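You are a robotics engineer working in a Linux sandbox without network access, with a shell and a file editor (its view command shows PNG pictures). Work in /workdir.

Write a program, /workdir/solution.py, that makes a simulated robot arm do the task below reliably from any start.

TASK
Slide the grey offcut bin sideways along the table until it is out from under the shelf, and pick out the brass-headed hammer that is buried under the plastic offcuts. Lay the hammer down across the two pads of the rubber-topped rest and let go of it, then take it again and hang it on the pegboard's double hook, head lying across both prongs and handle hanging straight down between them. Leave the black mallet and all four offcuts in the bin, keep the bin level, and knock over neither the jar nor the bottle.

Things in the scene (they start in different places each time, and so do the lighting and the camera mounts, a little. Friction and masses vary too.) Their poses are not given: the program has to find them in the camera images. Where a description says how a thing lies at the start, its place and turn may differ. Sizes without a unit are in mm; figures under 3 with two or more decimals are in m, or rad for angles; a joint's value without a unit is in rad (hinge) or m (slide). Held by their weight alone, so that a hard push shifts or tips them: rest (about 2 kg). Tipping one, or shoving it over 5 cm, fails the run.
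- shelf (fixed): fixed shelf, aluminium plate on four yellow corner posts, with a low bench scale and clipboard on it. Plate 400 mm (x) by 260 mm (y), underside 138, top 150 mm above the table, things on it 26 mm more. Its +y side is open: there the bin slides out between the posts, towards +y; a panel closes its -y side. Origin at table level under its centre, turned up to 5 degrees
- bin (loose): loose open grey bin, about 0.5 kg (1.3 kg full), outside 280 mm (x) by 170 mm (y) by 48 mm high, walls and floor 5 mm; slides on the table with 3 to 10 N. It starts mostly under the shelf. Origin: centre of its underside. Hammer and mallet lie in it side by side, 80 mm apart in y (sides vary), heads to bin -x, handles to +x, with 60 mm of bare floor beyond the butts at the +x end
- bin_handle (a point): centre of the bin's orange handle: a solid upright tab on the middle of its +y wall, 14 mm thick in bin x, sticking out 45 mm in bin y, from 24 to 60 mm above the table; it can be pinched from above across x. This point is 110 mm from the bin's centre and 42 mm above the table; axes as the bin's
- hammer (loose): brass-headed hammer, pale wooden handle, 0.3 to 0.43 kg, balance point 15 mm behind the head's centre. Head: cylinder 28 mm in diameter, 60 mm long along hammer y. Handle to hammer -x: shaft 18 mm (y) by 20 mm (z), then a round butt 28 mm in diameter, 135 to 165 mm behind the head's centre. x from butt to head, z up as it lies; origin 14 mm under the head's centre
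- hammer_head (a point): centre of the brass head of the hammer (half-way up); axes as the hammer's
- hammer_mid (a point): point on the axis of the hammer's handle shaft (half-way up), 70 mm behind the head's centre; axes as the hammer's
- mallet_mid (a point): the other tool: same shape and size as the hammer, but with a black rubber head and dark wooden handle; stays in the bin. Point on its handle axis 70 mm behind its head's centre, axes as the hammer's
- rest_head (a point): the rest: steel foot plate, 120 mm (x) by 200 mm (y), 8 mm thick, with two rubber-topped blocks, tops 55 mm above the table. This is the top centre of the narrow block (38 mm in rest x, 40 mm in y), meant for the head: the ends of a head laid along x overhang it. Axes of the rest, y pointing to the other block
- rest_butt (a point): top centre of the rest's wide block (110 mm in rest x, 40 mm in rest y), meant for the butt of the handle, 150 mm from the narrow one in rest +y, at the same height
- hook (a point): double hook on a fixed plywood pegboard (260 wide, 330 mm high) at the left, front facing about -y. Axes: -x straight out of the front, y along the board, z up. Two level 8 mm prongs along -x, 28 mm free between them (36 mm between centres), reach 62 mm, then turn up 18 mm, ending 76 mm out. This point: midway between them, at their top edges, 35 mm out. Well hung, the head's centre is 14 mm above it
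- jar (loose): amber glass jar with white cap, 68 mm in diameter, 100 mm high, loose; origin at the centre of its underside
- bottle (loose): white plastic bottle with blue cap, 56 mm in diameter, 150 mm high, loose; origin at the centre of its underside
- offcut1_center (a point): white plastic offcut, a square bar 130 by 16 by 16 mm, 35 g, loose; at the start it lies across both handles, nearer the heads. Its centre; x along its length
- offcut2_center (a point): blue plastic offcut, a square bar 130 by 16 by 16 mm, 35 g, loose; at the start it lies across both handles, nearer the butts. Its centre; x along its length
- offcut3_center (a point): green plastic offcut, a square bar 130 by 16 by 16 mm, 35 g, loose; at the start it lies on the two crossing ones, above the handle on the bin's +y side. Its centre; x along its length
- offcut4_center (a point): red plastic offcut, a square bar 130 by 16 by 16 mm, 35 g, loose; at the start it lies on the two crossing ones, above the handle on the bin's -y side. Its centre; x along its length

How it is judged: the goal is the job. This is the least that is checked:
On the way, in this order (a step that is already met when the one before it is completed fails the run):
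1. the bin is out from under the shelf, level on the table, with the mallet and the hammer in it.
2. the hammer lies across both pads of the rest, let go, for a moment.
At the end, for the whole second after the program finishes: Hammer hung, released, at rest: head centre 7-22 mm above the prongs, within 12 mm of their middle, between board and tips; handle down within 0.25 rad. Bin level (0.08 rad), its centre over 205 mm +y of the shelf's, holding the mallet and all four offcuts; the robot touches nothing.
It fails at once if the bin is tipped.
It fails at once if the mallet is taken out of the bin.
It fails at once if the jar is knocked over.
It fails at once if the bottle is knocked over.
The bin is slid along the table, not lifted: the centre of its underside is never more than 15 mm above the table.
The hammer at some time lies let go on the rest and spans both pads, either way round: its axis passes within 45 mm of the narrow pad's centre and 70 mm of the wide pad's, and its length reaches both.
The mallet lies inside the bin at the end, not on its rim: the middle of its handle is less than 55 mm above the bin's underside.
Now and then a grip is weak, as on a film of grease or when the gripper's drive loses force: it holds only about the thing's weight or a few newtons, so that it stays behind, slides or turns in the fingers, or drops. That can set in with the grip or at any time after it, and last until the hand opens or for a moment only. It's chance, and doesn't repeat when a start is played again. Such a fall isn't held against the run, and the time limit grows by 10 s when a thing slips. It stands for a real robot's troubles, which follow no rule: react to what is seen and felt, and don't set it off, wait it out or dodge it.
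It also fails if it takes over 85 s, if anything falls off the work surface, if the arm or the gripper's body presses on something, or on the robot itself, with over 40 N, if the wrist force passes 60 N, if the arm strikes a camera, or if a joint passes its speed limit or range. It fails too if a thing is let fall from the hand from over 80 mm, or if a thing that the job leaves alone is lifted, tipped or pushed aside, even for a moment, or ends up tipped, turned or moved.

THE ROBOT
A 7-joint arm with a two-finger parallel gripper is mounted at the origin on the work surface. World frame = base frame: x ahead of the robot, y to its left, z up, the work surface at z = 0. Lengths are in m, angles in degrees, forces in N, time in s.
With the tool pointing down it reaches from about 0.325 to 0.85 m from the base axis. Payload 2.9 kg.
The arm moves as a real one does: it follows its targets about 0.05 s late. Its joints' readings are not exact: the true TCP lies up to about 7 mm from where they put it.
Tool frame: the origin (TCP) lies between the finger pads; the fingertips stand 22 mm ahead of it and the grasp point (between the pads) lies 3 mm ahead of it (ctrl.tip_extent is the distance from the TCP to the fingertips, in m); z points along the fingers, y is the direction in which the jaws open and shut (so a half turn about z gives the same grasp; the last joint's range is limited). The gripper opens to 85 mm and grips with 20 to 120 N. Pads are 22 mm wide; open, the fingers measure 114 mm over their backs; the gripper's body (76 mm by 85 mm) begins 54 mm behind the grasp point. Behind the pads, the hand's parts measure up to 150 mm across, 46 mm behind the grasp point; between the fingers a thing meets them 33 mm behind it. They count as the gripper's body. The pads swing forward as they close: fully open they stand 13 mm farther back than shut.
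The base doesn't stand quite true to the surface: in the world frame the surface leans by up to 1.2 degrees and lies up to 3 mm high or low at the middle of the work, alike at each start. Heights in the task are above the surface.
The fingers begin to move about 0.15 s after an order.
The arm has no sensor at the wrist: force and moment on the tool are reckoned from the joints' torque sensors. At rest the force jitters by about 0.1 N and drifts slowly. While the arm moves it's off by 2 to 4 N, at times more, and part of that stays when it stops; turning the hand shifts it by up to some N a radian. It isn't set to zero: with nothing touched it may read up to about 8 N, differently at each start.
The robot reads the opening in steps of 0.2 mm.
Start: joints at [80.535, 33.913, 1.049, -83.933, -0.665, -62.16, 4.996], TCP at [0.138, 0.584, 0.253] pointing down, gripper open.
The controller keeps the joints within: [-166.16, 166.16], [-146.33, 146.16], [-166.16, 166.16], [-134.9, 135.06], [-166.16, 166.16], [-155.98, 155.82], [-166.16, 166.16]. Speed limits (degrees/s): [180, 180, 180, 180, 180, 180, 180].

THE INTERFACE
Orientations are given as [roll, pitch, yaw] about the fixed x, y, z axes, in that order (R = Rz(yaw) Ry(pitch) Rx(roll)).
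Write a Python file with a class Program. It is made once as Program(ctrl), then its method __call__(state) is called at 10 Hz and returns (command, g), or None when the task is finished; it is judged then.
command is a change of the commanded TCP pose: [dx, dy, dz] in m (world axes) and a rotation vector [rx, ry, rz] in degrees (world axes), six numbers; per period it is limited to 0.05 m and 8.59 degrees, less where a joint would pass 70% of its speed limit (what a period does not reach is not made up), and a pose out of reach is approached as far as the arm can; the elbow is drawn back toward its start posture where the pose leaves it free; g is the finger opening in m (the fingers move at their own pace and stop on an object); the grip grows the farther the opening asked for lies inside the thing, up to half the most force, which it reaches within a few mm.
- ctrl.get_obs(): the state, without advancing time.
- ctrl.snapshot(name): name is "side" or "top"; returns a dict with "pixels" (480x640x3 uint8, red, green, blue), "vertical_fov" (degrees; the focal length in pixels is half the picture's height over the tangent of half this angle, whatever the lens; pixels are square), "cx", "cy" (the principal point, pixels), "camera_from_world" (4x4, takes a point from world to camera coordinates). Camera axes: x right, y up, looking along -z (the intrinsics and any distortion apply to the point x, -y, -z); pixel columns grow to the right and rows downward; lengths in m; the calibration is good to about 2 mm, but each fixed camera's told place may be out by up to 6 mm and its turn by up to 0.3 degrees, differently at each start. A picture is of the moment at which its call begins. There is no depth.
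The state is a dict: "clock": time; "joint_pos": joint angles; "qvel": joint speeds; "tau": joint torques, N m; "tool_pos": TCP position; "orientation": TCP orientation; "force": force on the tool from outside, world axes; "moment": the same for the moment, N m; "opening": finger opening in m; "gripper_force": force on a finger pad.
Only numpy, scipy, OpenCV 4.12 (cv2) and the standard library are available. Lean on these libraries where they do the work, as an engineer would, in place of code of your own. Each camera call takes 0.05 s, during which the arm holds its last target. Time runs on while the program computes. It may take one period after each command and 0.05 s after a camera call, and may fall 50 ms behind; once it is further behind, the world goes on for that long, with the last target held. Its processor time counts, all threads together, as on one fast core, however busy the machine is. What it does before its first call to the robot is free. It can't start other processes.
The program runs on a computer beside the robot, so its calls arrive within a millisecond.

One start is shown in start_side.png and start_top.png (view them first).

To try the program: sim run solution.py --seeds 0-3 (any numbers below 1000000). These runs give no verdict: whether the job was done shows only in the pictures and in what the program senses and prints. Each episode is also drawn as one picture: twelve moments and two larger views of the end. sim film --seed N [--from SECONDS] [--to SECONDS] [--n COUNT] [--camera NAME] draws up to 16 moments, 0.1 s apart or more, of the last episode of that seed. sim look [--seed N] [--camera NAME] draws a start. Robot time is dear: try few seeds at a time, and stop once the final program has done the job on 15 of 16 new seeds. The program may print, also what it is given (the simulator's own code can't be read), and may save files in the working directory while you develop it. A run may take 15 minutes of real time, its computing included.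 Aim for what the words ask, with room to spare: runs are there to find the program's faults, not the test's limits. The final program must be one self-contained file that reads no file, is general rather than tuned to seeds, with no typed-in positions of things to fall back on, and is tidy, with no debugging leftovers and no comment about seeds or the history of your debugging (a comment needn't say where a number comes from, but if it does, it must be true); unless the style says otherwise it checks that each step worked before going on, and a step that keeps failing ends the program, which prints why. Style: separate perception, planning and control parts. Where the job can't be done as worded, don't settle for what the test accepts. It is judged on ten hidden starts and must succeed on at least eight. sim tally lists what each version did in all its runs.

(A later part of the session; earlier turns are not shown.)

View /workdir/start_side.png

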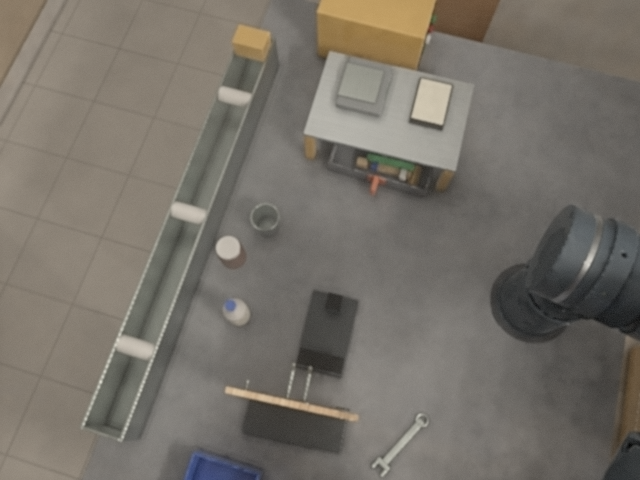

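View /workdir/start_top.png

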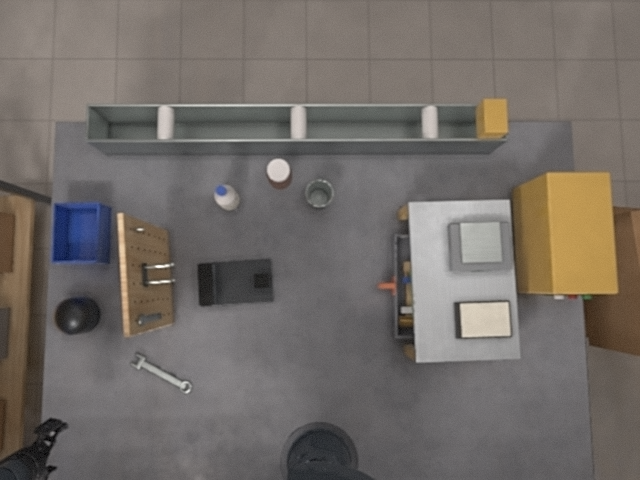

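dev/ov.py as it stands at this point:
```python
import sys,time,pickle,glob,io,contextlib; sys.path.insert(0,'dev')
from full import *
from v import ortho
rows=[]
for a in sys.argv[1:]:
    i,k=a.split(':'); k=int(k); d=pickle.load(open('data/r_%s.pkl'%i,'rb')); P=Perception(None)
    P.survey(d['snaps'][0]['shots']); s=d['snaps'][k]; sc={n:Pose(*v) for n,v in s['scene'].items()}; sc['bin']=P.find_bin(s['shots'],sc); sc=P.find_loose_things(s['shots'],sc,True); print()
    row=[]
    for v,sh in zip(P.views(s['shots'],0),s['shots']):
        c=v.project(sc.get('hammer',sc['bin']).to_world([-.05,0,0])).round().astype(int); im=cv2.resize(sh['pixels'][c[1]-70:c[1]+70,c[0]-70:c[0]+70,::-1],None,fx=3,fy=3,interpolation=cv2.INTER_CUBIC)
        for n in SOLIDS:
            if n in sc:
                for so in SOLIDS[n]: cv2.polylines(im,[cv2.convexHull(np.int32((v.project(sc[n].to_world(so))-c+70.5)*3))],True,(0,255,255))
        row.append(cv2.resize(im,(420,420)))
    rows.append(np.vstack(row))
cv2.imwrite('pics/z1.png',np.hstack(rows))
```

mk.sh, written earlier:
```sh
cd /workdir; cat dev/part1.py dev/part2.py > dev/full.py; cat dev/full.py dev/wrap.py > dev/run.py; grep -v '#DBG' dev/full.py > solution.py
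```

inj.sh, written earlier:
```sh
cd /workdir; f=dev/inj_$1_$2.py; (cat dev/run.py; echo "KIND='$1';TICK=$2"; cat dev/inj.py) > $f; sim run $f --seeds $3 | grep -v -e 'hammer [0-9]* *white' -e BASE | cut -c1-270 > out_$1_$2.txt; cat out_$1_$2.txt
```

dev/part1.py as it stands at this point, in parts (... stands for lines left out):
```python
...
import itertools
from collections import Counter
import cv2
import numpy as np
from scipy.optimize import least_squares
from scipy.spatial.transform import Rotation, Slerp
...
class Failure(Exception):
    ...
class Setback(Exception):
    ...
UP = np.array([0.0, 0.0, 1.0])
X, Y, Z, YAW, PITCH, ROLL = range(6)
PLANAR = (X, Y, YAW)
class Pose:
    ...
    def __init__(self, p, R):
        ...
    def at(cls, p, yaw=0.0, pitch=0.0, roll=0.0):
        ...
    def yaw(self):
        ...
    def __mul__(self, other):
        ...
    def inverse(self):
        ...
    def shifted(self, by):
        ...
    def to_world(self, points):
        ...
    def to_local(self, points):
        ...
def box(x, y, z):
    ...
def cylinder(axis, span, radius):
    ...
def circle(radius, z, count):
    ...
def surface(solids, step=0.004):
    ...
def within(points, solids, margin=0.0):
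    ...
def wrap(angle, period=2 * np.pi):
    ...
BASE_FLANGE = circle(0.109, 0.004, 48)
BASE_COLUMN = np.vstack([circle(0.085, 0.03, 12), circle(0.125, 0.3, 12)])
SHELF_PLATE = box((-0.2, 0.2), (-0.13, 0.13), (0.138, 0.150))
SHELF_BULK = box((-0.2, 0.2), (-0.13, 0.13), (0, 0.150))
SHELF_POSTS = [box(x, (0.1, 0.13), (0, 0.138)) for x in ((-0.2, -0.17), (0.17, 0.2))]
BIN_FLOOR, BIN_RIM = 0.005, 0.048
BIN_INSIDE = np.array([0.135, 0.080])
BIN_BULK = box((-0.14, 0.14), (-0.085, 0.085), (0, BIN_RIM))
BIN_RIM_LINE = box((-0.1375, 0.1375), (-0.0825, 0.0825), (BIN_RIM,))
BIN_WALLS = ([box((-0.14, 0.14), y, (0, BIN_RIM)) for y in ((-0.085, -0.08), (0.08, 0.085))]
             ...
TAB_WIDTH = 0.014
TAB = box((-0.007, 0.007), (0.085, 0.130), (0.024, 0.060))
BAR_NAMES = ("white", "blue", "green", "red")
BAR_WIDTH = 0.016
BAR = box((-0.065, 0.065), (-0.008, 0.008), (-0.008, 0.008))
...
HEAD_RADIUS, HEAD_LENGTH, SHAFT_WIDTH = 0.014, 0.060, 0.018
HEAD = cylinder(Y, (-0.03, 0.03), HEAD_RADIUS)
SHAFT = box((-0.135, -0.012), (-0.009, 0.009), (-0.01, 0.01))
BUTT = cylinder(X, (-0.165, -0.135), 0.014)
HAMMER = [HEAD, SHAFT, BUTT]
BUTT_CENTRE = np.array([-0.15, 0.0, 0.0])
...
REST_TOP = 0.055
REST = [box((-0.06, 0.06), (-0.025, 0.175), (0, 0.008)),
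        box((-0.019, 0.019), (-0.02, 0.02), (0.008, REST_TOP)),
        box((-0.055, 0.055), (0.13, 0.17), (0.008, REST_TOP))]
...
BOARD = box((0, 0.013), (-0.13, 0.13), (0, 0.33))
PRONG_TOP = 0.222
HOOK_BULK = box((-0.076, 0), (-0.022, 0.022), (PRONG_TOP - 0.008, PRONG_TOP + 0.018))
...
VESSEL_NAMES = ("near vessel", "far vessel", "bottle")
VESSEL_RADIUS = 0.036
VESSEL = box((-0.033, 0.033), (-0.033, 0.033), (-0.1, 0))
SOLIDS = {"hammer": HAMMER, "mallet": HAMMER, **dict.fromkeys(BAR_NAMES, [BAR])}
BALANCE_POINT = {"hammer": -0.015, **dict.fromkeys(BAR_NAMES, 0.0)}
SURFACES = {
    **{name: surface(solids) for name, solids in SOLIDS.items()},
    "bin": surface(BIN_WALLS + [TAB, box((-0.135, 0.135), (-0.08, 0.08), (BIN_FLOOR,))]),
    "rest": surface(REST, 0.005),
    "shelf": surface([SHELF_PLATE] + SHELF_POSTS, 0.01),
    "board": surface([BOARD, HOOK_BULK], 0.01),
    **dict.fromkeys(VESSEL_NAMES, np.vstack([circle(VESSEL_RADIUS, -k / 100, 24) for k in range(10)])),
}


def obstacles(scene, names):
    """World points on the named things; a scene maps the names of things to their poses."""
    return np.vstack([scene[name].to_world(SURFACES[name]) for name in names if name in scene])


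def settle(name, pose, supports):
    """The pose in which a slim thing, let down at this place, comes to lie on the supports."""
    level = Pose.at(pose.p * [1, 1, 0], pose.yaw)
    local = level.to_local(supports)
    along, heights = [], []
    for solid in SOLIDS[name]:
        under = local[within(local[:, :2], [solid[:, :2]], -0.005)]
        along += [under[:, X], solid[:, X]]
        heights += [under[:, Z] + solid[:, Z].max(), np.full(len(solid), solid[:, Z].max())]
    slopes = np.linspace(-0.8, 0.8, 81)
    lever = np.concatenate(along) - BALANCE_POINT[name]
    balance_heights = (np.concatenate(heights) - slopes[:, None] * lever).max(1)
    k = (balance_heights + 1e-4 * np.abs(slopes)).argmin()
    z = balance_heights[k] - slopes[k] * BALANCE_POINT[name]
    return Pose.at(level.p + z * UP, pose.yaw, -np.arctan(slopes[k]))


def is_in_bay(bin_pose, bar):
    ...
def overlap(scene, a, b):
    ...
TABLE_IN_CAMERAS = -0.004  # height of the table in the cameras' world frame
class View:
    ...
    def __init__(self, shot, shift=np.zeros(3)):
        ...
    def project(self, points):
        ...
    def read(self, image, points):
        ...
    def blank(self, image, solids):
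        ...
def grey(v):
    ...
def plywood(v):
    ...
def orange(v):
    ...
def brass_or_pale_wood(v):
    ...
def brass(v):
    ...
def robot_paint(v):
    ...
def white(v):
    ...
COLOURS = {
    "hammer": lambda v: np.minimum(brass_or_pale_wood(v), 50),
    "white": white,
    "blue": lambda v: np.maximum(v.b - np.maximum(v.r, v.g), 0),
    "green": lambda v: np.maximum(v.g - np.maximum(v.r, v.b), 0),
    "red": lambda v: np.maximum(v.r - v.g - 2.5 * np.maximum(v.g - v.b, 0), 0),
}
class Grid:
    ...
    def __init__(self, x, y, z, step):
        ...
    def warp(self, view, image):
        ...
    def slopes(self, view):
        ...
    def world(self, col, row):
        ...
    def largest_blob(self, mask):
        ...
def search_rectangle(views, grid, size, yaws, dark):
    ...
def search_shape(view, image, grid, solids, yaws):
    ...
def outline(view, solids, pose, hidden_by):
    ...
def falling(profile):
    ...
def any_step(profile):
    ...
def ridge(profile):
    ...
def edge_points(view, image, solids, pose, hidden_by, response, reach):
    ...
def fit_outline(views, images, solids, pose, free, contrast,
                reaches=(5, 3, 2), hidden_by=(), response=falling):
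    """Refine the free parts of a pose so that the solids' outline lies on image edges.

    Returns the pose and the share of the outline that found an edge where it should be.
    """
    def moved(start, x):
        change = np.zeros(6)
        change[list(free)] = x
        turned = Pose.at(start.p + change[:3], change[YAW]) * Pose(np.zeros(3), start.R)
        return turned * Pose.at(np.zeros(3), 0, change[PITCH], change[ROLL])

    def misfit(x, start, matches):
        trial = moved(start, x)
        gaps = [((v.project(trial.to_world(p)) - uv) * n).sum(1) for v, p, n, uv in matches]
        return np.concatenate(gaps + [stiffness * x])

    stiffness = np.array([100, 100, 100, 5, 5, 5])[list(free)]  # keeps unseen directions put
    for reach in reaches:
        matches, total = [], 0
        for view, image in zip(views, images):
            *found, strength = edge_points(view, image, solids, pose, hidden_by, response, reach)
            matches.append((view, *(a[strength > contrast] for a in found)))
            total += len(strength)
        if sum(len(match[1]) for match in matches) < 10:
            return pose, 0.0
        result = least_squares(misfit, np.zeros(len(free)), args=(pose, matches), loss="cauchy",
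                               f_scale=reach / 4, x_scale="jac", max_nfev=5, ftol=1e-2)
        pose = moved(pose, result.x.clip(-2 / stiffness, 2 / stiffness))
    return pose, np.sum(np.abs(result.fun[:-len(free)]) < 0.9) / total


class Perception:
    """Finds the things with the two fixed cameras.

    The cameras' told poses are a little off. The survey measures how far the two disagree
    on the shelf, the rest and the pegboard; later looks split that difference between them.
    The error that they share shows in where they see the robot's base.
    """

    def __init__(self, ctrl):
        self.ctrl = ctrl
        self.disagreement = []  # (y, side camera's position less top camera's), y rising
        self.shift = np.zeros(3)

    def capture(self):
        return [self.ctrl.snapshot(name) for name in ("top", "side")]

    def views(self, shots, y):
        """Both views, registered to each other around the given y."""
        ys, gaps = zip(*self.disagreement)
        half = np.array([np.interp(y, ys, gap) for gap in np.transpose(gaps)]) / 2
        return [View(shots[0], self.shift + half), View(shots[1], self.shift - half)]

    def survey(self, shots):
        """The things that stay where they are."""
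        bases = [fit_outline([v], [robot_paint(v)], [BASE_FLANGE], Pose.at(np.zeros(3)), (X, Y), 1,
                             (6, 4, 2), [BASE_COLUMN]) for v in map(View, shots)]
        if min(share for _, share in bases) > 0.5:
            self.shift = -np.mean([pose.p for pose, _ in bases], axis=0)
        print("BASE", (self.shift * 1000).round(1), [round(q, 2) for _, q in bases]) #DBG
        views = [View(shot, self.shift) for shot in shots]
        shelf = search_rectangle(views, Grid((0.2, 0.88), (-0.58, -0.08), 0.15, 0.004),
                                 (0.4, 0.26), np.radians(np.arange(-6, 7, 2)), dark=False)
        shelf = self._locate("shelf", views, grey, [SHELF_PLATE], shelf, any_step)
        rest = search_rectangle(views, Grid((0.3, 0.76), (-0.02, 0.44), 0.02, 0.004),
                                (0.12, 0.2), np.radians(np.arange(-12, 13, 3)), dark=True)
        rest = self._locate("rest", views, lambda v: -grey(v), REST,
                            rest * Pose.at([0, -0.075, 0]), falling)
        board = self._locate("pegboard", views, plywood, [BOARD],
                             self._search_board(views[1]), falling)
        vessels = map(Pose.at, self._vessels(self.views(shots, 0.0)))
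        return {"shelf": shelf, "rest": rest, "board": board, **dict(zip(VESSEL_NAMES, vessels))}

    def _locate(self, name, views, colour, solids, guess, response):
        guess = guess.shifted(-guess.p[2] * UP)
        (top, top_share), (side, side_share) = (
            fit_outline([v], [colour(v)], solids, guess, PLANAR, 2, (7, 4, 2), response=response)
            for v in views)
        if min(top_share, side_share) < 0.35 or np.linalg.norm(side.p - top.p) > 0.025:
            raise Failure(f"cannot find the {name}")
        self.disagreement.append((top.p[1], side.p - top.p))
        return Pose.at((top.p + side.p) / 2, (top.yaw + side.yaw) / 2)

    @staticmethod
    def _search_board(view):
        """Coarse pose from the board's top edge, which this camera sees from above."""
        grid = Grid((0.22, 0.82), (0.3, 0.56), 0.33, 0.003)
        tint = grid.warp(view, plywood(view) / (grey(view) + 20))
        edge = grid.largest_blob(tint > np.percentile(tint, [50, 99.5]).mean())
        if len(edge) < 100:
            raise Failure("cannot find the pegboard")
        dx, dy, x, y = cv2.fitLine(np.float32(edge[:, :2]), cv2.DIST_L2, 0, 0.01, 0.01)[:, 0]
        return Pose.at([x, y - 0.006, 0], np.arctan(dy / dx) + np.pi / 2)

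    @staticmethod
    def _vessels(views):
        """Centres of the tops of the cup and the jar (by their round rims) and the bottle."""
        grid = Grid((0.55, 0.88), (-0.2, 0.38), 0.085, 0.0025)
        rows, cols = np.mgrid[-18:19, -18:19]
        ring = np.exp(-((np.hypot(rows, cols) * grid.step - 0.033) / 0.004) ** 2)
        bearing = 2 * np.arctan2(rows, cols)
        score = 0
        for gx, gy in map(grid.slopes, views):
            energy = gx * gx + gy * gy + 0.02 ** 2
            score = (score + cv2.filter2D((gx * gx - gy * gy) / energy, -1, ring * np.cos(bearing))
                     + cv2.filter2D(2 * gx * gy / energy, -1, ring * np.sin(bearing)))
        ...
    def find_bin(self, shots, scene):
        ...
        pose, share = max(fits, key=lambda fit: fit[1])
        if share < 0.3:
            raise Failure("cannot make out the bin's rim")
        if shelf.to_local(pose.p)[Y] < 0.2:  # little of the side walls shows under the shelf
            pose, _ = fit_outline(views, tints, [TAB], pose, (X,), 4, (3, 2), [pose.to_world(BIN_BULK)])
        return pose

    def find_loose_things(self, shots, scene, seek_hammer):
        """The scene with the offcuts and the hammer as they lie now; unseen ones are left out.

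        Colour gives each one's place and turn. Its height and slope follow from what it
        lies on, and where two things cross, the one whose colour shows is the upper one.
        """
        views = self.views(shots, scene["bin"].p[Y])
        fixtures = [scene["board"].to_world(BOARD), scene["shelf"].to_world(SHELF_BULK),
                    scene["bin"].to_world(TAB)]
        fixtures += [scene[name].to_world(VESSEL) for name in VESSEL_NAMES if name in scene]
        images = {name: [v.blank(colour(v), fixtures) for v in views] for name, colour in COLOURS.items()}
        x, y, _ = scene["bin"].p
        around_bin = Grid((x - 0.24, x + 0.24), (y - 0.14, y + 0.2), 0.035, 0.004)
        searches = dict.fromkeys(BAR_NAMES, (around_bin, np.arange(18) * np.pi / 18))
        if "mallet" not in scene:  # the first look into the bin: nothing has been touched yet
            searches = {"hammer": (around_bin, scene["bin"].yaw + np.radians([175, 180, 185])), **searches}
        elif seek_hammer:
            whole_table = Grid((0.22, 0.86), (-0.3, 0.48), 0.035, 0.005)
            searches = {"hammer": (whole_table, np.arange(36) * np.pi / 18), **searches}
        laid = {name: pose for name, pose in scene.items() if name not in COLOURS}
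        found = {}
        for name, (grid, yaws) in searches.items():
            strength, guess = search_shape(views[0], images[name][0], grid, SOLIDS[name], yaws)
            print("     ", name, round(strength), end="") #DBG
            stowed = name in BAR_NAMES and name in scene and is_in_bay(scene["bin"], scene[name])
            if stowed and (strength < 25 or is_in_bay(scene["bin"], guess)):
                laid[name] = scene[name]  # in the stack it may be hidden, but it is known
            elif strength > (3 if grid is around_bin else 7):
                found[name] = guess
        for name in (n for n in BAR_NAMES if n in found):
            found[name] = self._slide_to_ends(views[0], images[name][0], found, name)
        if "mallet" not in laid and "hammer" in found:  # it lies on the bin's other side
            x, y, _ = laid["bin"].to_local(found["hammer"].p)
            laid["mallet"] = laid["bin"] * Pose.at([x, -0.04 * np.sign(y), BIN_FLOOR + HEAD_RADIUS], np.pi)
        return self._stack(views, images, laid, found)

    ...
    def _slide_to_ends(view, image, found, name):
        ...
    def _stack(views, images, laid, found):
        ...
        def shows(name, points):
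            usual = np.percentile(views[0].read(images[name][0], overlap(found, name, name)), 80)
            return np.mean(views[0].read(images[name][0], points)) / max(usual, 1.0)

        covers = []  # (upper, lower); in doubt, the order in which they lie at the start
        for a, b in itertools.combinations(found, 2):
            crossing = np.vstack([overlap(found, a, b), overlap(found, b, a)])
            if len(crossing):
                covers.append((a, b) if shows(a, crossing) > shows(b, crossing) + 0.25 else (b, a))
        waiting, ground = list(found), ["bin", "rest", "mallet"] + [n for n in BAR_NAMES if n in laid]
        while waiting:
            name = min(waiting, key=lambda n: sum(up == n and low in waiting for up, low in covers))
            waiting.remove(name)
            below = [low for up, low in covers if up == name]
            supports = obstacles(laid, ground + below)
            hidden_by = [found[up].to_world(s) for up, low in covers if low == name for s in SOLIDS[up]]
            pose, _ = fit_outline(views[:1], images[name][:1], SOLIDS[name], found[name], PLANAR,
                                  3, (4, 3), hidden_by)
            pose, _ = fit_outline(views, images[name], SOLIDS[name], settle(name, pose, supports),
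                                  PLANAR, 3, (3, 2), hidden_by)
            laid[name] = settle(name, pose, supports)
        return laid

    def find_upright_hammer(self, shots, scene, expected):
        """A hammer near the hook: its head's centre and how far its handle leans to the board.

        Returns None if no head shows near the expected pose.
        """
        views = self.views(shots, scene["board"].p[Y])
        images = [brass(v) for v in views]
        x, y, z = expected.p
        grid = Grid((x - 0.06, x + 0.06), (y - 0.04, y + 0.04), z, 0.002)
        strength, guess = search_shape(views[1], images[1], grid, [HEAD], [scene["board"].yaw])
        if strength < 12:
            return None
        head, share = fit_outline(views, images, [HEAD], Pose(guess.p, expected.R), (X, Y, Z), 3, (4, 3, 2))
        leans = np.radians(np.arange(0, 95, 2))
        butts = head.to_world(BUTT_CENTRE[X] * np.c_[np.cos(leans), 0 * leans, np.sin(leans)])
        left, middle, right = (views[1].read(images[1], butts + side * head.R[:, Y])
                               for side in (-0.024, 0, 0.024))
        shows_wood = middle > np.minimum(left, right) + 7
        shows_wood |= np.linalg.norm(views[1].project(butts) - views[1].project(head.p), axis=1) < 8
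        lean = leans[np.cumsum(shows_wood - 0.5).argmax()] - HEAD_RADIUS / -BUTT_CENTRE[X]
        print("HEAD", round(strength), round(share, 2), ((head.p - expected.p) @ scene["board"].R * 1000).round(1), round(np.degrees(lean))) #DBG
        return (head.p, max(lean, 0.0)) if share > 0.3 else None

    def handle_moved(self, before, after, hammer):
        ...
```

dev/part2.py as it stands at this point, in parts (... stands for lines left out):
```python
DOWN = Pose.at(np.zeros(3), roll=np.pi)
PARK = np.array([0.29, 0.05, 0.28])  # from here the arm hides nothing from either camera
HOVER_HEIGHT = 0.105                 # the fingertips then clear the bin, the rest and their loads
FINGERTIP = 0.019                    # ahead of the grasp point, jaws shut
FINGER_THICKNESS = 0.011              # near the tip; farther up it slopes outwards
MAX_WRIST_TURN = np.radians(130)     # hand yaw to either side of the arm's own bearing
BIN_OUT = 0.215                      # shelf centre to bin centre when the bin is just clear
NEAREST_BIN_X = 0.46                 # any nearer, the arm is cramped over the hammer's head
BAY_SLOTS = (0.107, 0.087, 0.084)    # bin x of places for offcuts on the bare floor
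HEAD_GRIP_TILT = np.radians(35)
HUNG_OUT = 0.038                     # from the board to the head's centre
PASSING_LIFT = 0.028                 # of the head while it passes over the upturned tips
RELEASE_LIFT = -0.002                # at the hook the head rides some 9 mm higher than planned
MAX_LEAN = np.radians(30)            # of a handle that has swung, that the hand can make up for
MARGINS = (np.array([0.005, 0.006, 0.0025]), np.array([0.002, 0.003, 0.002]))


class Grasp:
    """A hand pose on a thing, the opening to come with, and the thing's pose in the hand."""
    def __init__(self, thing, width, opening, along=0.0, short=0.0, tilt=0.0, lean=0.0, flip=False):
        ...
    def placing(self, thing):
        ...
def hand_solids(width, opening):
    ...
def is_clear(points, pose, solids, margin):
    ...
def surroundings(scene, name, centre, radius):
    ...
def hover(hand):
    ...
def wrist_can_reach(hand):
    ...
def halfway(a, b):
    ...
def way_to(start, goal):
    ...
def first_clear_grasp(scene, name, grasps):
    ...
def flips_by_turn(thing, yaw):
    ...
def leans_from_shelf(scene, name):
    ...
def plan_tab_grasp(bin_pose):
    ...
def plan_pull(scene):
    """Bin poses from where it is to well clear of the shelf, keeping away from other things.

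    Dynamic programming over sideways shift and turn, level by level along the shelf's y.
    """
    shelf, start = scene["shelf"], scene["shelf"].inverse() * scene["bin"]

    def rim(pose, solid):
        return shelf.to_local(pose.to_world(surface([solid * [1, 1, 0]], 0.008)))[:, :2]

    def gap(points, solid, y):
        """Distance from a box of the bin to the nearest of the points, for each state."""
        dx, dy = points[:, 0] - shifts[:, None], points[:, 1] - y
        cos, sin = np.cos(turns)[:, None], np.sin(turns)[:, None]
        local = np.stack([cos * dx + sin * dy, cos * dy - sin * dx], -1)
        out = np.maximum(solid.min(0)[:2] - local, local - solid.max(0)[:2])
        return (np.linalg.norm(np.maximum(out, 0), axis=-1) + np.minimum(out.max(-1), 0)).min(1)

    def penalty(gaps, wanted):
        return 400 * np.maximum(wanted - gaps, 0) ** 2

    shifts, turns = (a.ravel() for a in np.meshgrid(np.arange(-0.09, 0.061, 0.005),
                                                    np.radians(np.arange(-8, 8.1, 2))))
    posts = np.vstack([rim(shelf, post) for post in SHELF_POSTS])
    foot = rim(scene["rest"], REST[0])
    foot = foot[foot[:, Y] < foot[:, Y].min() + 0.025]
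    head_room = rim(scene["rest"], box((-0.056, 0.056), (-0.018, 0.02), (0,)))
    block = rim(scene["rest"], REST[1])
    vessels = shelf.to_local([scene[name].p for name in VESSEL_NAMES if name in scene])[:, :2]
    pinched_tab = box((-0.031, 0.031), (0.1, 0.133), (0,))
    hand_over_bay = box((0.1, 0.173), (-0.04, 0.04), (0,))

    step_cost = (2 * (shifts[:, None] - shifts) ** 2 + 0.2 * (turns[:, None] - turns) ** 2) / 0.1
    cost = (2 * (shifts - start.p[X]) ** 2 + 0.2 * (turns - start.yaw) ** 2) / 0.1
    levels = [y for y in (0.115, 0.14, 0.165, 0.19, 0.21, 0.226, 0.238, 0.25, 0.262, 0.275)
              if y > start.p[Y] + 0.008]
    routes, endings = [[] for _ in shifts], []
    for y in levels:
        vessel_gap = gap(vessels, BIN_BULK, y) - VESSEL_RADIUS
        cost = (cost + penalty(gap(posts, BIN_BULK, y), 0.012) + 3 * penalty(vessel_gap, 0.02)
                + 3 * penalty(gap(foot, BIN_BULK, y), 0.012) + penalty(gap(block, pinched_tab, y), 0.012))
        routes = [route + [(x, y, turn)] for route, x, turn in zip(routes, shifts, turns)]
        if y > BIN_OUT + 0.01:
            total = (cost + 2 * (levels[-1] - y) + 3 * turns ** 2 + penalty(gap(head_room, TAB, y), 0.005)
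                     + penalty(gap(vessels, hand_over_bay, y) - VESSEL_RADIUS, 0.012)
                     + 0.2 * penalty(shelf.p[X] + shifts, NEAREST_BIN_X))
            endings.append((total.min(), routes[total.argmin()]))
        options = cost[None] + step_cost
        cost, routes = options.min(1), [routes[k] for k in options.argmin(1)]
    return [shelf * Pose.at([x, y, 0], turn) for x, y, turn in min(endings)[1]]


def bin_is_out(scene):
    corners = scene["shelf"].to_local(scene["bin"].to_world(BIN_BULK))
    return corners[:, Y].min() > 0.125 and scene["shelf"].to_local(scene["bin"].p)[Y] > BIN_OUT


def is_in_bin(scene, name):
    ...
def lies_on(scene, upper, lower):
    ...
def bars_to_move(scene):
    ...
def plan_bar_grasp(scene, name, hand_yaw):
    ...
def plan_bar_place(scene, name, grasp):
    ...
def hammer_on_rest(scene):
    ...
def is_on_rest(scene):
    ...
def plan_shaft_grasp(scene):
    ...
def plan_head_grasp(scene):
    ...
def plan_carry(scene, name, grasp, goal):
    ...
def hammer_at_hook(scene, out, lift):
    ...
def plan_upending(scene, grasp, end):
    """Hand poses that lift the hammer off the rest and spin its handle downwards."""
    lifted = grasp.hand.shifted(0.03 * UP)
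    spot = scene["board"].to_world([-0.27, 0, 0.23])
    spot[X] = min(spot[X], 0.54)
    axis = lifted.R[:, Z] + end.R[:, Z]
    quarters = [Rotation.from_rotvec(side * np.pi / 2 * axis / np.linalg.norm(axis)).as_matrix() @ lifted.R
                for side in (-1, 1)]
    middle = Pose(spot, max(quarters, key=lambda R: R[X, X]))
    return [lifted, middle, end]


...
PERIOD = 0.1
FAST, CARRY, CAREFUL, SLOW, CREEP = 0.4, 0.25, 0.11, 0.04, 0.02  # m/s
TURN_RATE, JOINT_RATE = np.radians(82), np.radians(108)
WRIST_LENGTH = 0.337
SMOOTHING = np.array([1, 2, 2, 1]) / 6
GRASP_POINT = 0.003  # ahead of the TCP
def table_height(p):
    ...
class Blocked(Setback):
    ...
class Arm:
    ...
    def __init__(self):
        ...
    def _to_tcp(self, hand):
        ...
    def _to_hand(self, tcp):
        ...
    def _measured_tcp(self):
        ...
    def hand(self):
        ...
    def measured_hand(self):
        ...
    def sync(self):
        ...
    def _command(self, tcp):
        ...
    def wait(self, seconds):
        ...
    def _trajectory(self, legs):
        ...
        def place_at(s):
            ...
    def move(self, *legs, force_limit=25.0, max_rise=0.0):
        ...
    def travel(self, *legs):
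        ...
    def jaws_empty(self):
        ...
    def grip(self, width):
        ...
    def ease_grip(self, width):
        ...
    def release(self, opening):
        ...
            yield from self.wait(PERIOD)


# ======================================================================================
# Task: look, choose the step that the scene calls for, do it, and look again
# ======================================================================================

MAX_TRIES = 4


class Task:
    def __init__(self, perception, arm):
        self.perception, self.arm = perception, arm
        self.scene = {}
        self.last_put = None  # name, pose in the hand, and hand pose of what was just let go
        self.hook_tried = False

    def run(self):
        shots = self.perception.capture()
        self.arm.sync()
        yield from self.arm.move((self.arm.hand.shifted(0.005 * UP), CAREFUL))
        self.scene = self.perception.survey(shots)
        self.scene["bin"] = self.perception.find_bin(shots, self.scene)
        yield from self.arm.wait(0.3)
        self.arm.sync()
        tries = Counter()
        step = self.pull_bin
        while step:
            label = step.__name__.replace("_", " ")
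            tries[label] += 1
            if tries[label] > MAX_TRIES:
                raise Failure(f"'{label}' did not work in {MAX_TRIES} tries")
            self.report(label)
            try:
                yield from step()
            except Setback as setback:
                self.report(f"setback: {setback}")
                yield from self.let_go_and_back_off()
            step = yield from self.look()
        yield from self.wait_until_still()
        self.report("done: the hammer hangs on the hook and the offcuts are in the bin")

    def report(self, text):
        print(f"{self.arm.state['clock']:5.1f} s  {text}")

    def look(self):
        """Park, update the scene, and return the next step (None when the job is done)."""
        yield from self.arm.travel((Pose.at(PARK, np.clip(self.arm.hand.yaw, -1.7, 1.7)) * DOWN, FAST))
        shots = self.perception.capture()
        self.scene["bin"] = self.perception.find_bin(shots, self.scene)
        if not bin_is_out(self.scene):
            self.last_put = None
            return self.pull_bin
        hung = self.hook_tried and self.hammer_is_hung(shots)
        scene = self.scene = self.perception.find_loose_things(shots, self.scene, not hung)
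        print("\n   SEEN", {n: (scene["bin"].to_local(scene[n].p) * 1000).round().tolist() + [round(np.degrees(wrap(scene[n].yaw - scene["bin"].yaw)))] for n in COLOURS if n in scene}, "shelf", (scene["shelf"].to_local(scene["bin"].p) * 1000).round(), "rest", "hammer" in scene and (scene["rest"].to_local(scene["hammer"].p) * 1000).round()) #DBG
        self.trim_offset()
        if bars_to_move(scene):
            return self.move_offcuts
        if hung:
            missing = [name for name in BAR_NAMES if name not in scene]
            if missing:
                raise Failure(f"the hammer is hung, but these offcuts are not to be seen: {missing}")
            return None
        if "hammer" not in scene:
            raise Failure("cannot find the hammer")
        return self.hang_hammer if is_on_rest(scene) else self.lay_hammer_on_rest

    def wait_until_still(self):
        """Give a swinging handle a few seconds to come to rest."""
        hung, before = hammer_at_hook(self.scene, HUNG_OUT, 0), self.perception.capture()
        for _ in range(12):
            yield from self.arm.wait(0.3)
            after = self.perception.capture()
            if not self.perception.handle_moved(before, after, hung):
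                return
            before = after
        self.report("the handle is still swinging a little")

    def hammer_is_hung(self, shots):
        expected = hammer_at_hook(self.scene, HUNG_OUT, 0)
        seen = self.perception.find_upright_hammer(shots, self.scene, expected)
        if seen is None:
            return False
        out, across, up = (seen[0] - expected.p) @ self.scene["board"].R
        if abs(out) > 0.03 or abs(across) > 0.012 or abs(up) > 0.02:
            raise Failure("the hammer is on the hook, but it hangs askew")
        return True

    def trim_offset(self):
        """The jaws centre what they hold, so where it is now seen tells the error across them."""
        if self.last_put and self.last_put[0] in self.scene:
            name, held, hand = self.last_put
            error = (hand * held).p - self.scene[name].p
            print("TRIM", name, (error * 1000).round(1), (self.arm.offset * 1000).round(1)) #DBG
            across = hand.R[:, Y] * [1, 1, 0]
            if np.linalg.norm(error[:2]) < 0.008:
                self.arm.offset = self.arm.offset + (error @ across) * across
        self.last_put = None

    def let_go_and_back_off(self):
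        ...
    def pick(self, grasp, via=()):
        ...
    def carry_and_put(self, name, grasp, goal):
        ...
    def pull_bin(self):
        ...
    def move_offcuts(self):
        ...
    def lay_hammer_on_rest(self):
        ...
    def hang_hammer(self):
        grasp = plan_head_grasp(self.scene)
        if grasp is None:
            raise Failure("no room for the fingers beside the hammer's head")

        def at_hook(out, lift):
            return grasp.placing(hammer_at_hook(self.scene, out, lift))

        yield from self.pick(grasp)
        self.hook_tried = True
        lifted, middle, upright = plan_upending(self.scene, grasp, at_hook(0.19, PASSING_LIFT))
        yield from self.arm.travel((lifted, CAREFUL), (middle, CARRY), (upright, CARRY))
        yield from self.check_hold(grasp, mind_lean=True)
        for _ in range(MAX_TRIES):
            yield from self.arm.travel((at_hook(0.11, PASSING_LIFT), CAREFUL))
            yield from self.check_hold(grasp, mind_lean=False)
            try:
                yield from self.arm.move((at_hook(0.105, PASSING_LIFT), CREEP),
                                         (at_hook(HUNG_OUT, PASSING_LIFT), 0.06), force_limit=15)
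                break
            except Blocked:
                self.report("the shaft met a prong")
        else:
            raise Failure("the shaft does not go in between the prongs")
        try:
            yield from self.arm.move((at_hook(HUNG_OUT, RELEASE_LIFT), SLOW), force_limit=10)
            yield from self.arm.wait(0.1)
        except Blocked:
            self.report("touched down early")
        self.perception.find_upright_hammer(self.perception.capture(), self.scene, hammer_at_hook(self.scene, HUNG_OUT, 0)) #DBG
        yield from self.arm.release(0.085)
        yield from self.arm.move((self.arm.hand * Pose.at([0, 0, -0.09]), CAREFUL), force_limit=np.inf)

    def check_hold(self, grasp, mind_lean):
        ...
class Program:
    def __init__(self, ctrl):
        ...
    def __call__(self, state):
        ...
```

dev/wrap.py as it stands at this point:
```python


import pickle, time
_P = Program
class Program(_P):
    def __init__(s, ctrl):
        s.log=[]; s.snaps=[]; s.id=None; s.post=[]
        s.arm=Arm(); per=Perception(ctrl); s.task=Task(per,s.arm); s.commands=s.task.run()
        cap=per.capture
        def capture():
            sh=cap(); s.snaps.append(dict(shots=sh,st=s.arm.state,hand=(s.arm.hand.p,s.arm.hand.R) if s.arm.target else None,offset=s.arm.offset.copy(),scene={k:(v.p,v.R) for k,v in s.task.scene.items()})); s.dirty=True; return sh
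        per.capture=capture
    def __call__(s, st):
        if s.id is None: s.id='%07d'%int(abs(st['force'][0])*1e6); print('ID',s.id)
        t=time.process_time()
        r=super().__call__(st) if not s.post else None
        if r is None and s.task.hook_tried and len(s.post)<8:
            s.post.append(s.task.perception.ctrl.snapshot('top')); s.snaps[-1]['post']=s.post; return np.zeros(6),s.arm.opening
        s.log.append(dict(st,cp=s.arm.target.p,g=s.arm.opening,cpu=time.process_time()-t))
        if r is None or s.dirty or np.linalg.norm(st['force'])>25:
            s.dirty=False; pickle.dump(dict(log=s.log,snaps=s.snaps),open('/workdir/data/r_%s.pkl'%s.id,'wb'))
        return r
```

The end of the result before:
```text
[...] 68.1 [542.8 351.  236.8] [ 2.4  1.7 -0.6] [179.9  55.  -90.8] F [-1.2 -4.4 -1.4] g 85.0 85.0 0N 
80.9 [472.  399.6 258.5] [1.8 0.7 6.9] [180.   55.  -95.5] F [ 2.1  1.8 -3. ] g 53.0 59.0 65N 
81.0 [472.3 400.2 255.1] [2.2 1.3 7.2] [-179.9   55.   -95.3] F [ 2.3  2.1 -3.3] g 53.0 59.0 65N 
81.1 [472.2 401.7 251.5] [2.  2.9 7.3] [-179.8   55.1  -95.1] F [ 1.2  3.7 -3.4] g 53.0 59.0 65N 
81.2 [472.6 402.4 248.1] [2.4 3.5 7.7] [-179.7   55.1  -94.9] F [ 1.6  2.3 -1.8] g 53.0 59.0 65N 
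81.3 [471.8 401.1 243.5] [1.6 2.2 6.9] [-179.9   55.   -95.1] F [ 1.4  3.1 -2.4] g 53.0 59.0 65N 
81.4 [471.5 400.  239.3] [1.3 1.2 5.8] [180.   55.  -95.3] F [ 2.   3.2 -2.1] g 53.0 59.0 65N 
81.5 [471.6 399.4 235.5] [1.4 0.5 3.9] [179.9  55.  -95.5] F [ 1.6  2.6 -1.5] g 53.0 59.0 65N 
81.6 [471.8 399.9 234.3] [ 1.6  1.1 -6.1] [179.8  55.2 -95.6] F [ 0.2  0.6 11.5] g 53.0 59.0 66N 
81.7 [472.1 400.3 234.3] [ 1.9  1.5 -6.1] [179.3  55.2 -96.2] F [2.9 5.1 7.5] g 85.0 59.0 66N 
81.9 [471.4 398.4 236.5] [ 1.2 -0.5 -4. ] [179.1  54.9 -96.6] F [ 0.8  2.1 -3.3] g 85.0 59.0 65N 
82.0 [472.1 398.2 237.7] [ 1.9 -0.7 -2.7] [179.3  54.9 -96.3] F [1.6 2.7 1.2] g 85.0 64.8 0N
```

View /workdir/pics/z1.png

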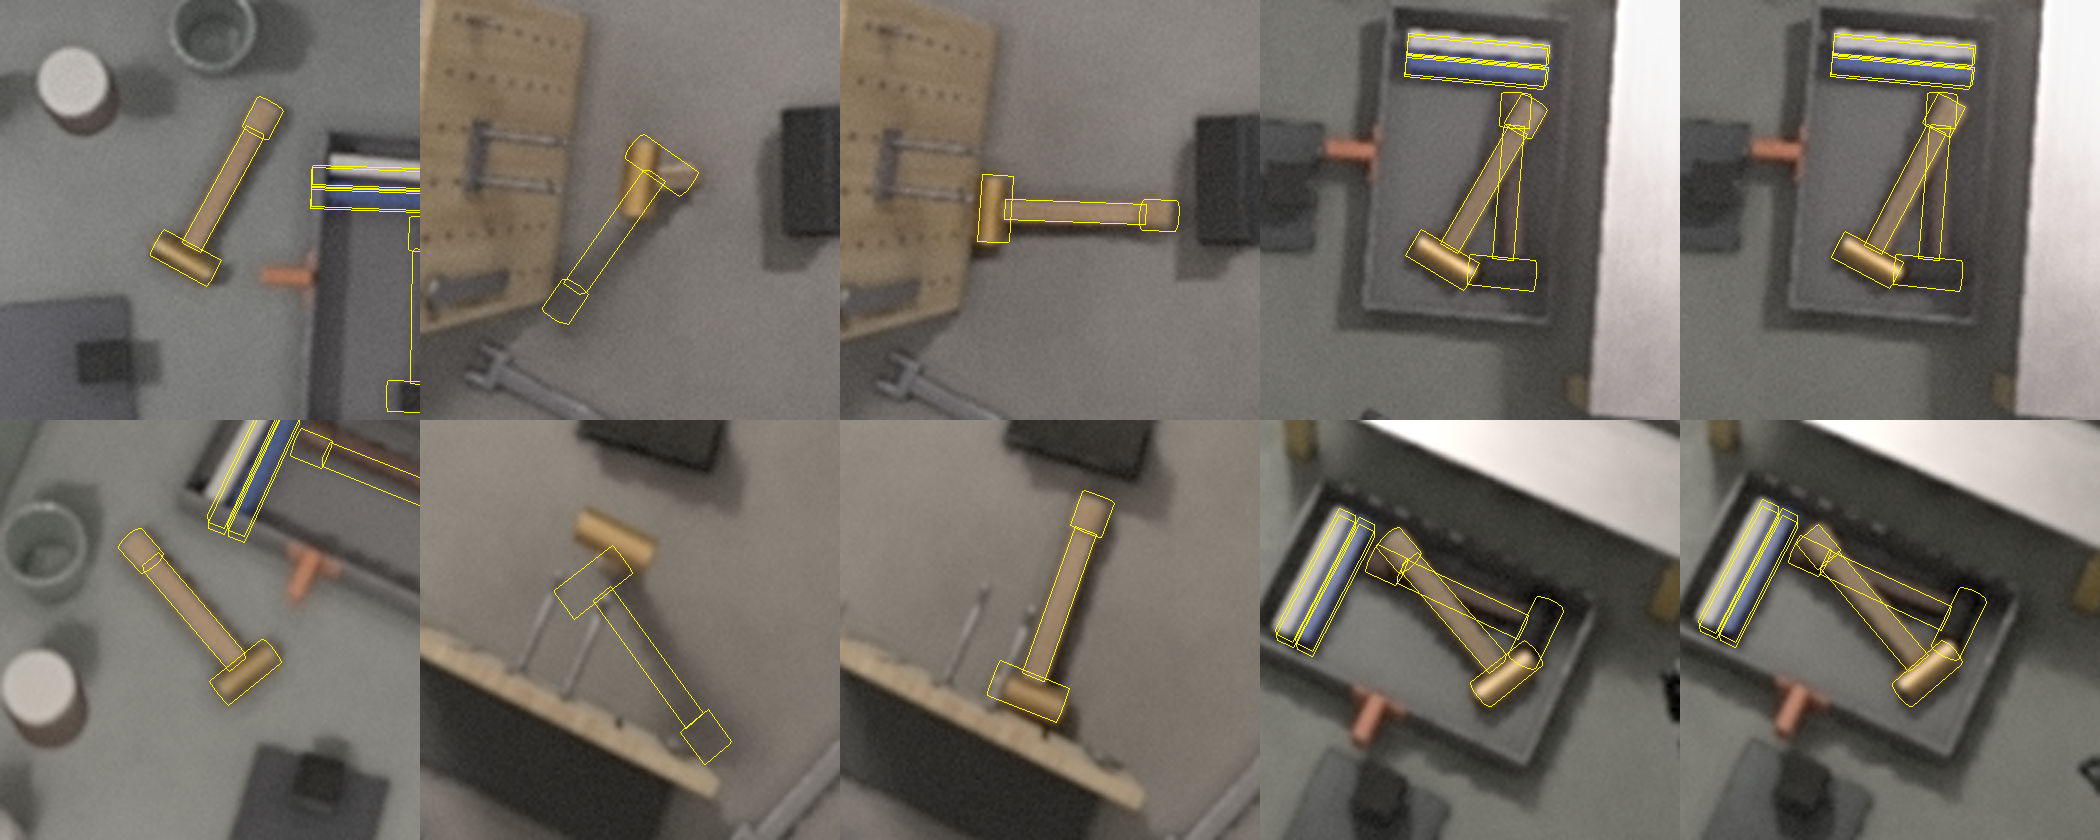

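```bash
cd /workdir; python3 - <<'E'
s=open('dev/part1.py').read()
s=s.replace('''def settle(name, pose, supports):
    """The pose in which a slim thing, let down at this place, comes to lie on the supports."""''','''def settle(name, pose, supports, slack=0.005):
    """The pose in which a slim thing, let down at this place, comes to lie on the supports.

    Supports within `slack` of its edges are taken to be beside it, not under it.
    """''')
s=s.replace('''        under = local[within(local[:, :2], [solid[:, :2]], -0.005)]
''','''        inset = np.minimum(slack, np.ptp(solid[:, :2], axis=0) / 2 - 0.003)
        under = local[within(local[:, :2], [solid[:, :2]], -inset)]
''')
s=s.replace('''            pose, _ = fit_outline(views, images[name], SOLIDS[name], settle(name, pose, supports),
                                  PLANAR, 3, (3, 2), hidden_by)
            laid[name] = settle(name, pose, supports)
''','''            # Near the edge of a support there are two heights; the two cameras agree on one.
            high, low = (settle(name, pose, supports, slack) for slack in SLACKS)
            options = [high, low] if high.p[Z] - low.p[Z] > 0.006 else [high]
            fits = [fit_outline(views, images[name], SOLIDS[name], option, PLANAR, 3, (3, 2), hidden_by)
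                    for option in options]
            best = np.argmax([share for _, share in fits])
            laid[name] = Pose(fits[best][0].p, fits[best][0].R)
''').replace("Pose(fits[best][0].p, fits[best][0].R)","fits[best][0]")
s=s.replace("for slack in SLACKS","for slack in (0.005, 0.014)")
s=s.replace("def find_loose_things(self, shots, scene, seek_hammer):","def find_loose_things(self, shots, scene):")
s=s.replace("        elif seek_hammer:\n","        else:\n")
s=s.replace('''            elif strength > (3 if grid is around_bin else 7):
                found[name] = guess
''','''            elif strength > 3 and (grid is around_bin or self._handle_shows(views[0], images[name][0], guess)):
                found[name] = guess
''')
s=s.replace('''    @staticmethod
    def _slide_to_ends''','''    @staticmethod
    def _handle_shows(view, image, hammer):
        axis = hammer.to_world(np.linspace([-0.03, 0, 0], BUTT_CENTRE, 25))
        return np.mean(view.read(image, axis) > 7) > 0.4

    @staticmethod
    def _slide_to_ends''')
s=s.replace('''    def find_upright_hammer''','''    def find_rest(self, shots, scene):
        """The rest, which a falling thing may have shoved a little."""
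        views = self.views(shots, scene["rest"].p[Y])
        pose, share = fit_outline(views, [-grey(v) for v in views], REST, scene["rest"], PLANAR, 2, (8, 4, 2))
        return pose if share > 0.5 else scene["rest"]

    def find_standing_hammer(self, shots, scene):
        """A hammer that has dropped onto its butt and stayed upright, or None."""
        view = self.views(shots, scene["board"].p[Y])[1]
        length = -BUTT[:, X].min()
        x, y, _ = scene["board"].p
        grid = Grid((x - 0.12, x + 0.12), (y - 0.28, y - 0.02), length, 0.003)
        strength, head = search_shape(view, brass(view), grid, [HEAD],
                                      scene["board"].yaw + np.radians(np.arange(-60, 61, 10)))
        if strength < 12:
            return None
        rest = obstacles(scene, ["rest"])
        ground = rest[np.linalg.norm((rest - head.p)[:, :2], axis=1) < 0.01, Z].max(initial=0)
        guess = Pose.at(head.p + ground * UP, head.yaw, -np.pi / 2)
        seen = self.find_upright_hammer(shots, scene, guess)
        if seen is None or abs(seen[0][Z] - guess.p[Z]) > 0.02:
            return None
        return Pose([*seen[0][:2], guess.p[Z]], guess.R)

    def find_upright_hammer''')
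s=s.replace('''[HEAD], [scene["board"].yaw])''','''[HEAD], [heading])''').replace('''        x, y, z = expected.p
''','''        x, y, z = expected.p
        heading = np.arctan2(-expected.R[X, Y], expected.R[Y, Y])
''')
open('dev/part1.py','w').write(s)

s=open('dev/part2.py').read()
s=s.replace("PASSING_LIFT = 0.028","PASSING_LIFT = 0.032").replace("RELEASE_LIFT = -0.002                # at the hook the head rides some 9 mm higher than planned","RELEASE_LIFT = 0.003                 # of the head when it is let go")
a=s.index("    def look(self)"); b=s.index("    def wait_until_still")
s=s[:a]+'''    def look(self):
        """Park, update the scene, and return the next step (None when the job is done)."""
        yield from self.arm.travel((Pose.at(PARK, np.clip(self.arm.hand.yaw, -1.7, 1.7)) * DOWN, FAST))
        shots = self.perception.capture()
        self.scene = with_bin_at(self.scene, self.perception.find_bin(shots, self.scene))
        if not bin_is_out(self.scene):
            self.last_put = None
            return self.pull_bin
        scene = self.scene = self.perception.find_loose_things(shots, self.scene)
        print("\\n   SEEN", {n: (scene["bin"].to_local(scene[n].p) * 1000).round().tolist() + [round(np.degrees(wrap(scene[n].yaw - scene["bin"].yaw)))] for n in COLOURS if n in scene}, "shelf", (scene["shelf"].to_local(scene["bin"].p) * 1000).round(), "rest", "hammer" in scene and (scene["rest"].to_local(scene["hammer"].p) * 1000).round()) #DBG
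        self.trim_offset()
        if bars_to_move(scene):
            return self.move_offcuts
        if "hammer" in scene:
            if self.tries["lay hammer on rest"] and not is_on_rest(scene):
                scene["rest"] = self.perception.find_rest(shots, scene)
            return self.hang_hammer if is_on_rest(scene) else self.lay_hammer_on_rest
        if self.tries["hang hammer"]:
            if self.hammer_is_hung(shots):
                return None
            standing = self.perception.find_standing_hammer(shots, scene)
            if standing is not None:
                scene["hammer"] = standing
                return self.hang_hammer
        raise Failure("the hammer is neither well hung nor to be found on the table")

'''+s[b:]
a=s.index("    def hammer_is_hung"); b=s.index("    def trim_offset")
s=s[:a]+'''    def hammer_is_hung(self, shots):
        expected = hammer_at_hook(self.scene, HUNG_OUT, 0)
        seen = self.perception.find_upright_hammer(shots, self.scene, expected)
        return seen is not None and (np.abs((seen[0] - expected.p) @ self.scene["board"].R) < HUNG_WITHIN).all()

'''+s[b:]
s=s.replace("MAX_TRIES = 4\n","MAX_TRIES = 4\nHUNG_WITHIN = (0.03, 0.012, 0.02)  # as seen: out from the board, along it, and up\n")
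s=s.replace("        self.hook_tried = False\n","        self.tries = Counter()\n").replace("        self.hook_tried = True\n","").replace("        tries = Counter()\n","").replace("            tries[label] += 1\n            if tries[label]","            self.tries[label] += 1\n            if self.tries[label]")
s=s.replace('''        yield from self.wait_until_still()
''','''        missing = [name for name in BAR_NAMES if name not in self.scene]
        if missing:
            raise Failure(f"the hammer is hung, but these offcuts are not to be seen: {missing}")
        yield from self.wait_until_still()
''')
s=s.replace('''def bin_is_out''','''def with_bin_at(scene, pose):
    """The scene with the bin at a new pose; the mallet and the offcuts in it have gone along."""
    motion = pose * scene["bin"].inverse()
    carried = {name: motion * scene[name] for name in ("mallet", *BAR_NAMES) if name in scene}
    return {**scene, **carried, "bin": pose}


def bin_is_out''')
s=s.replace("if y > start.p[Y] + 0.008]","if y > min(start.p[Y] + 0.008, 0.27)]")
s=s.replace('''    lifted = grasp.hand.shifted(0.03 * UP)
''','''    lifted = grasp.hand.shifted(0.03 * UP)
    if scene["hammer"].R[Z, X] > 0.9:  # it stands upright already
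        return [lifted, Pose([*end.p[:2], (lifted.p[Z] + end.p[Z]) / 2], end.R), end]
''')
s=s.replace('"""Hand poses that lift the hammer off the rest and spin its handle downwards."""','"""Hand poses that lift the hammer and spin its handle downwards."""')
open('dev/part2.py','w').write(s)
E
sed -i 's/s.task.hook_tried/s.task.tries["hang hammer"]/; s/len(s.post)<8/len(s.post)<1/' dev/wrap.py; sed -i 's/,sc,True)/,sc)/' dev/ov.py
sh dev/mk.sh; python3 dev/ov.py 1604216:-1 1503716:6 1503716:7 0240735:3 0240735:4 | cut -c1-100
(sh dev/inj.sh head 30 13; sh dev/inj.sh head 42 14;  sh dev/inj.sh shaft 10 15) | grep -v -e BAR -e TRIM | sed "s/'white.*shelf/ shelf/"
```

```text
BASE [ 1.6 -0.5 -0. ] [np.float64(0.9), np.float64(0.92)]
      hammer 18      white 51      blue 27      green 0      red 2
BASE [ 0.1 -0.2 -0. ] [np.float64(0.92), np.float64(0.79)]
      hammer 12      white 77      blue 32      green 0      red 38
BASE [ 0.1 -0.2 -0. ] [np.float64(0.92), np.float64(0.79)]
      hammer 16      white 76      blue 32      green 0      red 38
BASE [ 2.3 -3.4 -0. ] [np.float64(0.83), np.float64(0.78)]
      hammer 14      white 71      blue 33      green 0      red 3
BASE [ 2.3 -3.4 -0. ] [np.float64(0.83), np.float64(0.78)]
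      hammer 14      white 70      blue 32      green 0      red 4
seed 13: ran (81.24 s, 0.89 s of it while the program computed)
  peaks (forces smoothed over 0.04 s; joint_speed as a share of its limit): {'wrist_N': 25.91, 'joint_speed': 0.7}
  printed:
    ID 1604216
      0.8 s  pull bin
       SEEN {'hammer': [-94.0, 40.0, 19.0, -176],  shelf [-14. 276.   0.] rest [ -41. -193.   19.]
      9.5 s  move offcuts
       SEEN {'hammer': [-95.0, 41.0, 19.0, -177],  shelf [-14. 276.   0.] rest [ -42. -191.   19.]
     35.6 s  lay hammer on rest
    SHAFT [-36.  -0.  10.] [-0.  0. -1.] 0.036
       SEEN {'hammer': [-75.0, 244.0, 69.0, -85],  shelf [-14. 276.   0.] rest [-2.  8. 69.]
     44.1 s  hang hammer
    INJECT at 49.7417 [0.47991805 0.25640612 0.26255393]
    HEAD 19 0.74 [4.6 3.7 3. ] 1
     50.7 s  setback: the load slipped out of the fingers
       SEEN {'hammer': [-68.0, 194.0, 19.0, 87],  shelf [-14. 276.   0.] rest [ -0. -42.  19.]
     52.8 s  lay hammer on rest
    SHAFT [36. -0. 10.] [-0.03 -0.34 -0.94] 0.042
     61.4 s  touched down early
       SEEN {'hammer': [-74.0, 247.0, 69.0, -86],  shelf [-14. 275.   0.] rest [-1. 11. 69.]
     63.2 s  hang hammer
    RESYNC [0.6 0.  0.3]
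    HEAD 20 0.85 [ 2.9  2.7 12. ] 1
    HEAD 19 0.74 [ 0.  -0.4 13.5] 1
    HEAD 20 0.78 [ 0.3 -0.6 16.4] -1
       SEEN { shelf [-14. 276.   0.] rest False
    HEAD 20 0.72 [-1.  -1.1 10.1] -1
    MOVED 4.6471043
     79.7 s  done: the hammer hangs on the hook and the offcuts are in the bin
seed 13 drawn, picture: /workdir/pics/film_46_13.png
1 run
seed 14: ran (61.19 s, 0.84 s of it while the program computed)
  peaks (forces smoothed over 0.04 s; joint_speed as a share of its limit): {'wrist_N': 21.16, 'joint_speed': 0.55}
  printed:
    ID 1503716
      0.8 s  pull bin
       SEEN {'hammer': [-95.0, 39.0, 19.0, 178],  shelf [ 42. 227.   0.] rest [-34. -80.  19.]
      9.0 s  move offcuts
       SEEN {'hammer': [-96.0, 40.0, 19.0, 178],  shelf [ 45. 227.   0.] rest [-32. -80.  19.]
     35.2 s  lay hammer on rest
    SHAFT [-36.  -0.  10.] [ 0.  0. -1.] 0.042
     39.3 s  setback: the load slipped out of the fingers
       SEEN {'hammer': [-93.0, 41.0, 19.0, 178],  shelf [ 45. 227.   0.] rest [-29. -79.  19.]
     41.3 s  lay hammer on rest
    SHAFT [-36.  -0.  10.] [ 0.  0. -1.] 0.036
       SEEN {'hammer': [-66.0, 117.0, 69.0, -88],  shelf [ 45. 227.   0.] rest [ 1. -3. 69.]
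     49.4 s  hang hammer
    HEAD 17 0.66 [ 3.1 -3.2 13.6] 1
    INJECT at 56.4417 [0.45946727 0.32390877 0.26427486]
    HEAD 19 0.43 [ -7.3   0.2 -31. ] 1
     57.3 s  setback: the load slipped out of the fingers
       SEEN { shelf [ 45. 227.   0.] rest False
    HEAD 19 0.81 [-0.2 -0.2 14.4] -1
     59.4 s  hang hammer
    stopped: no room for the fingers beside the hammer's head
seed 14 drawn, picture: /workdir/pics/film_47_14.png
1 run
seed 15: ran (67.03 s, 0.68 s of it while the program computed)
  peaks (forces smoothed over 0.04 s; joint_speed as a share of its limit): {'wrist_N': 10.55, 'joint_speed': 0.56}
  printed:
    ID 0240735
      0.8 s  pull bin
       SEEN {'hammer': [-97.0, 44.0, 19.0, -179],  shelf [  6. 240.   0.] rest [ -66. -116.   19.]
      9.2 s  move offcuts
       SEEN {'hammer': [-97.0, 43.0, 19.0, -177],  shelf [  8. 240.   0.] rest [ -64. -116.   19.]
     35.4 s  lay hammer on rest
    SHAFT [-36.  -0.  14.] [ 0.  0. -1.] 0.03
    INJECT at 39.7167 [ 0.4938051  -0.00852256  0.10139553]
     40.6 s  setback: the load slipped out of the fingers
       SEEN {'hammer': [-93.0, 15.0, 21.0, 154],  shelf [  8. 240.   0.] rest [ -61. -145.   21.]
     42.6 s  lay hammer on rest
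    SHAFT [-50.  -0.  14.] [ 0.01 -0.36 -0.93] 0.036
       SEEN {'hammer': [-34.0, 159.0, 69.0, -87],  shelf [  8. 240.   0.] rest [ 1. -2. 69.]
     51.4 s  hang hammer
    HEAD 20 0.84 [ 1.9 -2.7  5.4] 1
    HEAD 19 0.79 [-1.  -0.3  4.4] 1
    HEAD 21 0.8 [ 2.9 -0.3 10.2] 1
       SEEN { shelf [  8. 239.   0.] rest False
    HEAD 21 0.81 [1.2 1.2 2.3] -1
    MOVED 2.7094765
     65.5 s  done: the hammer hangs on the hook and the offcuts are in the bin
seed 15 drawn, picture: /workdir/pics/film_48_15.png
1 run
```

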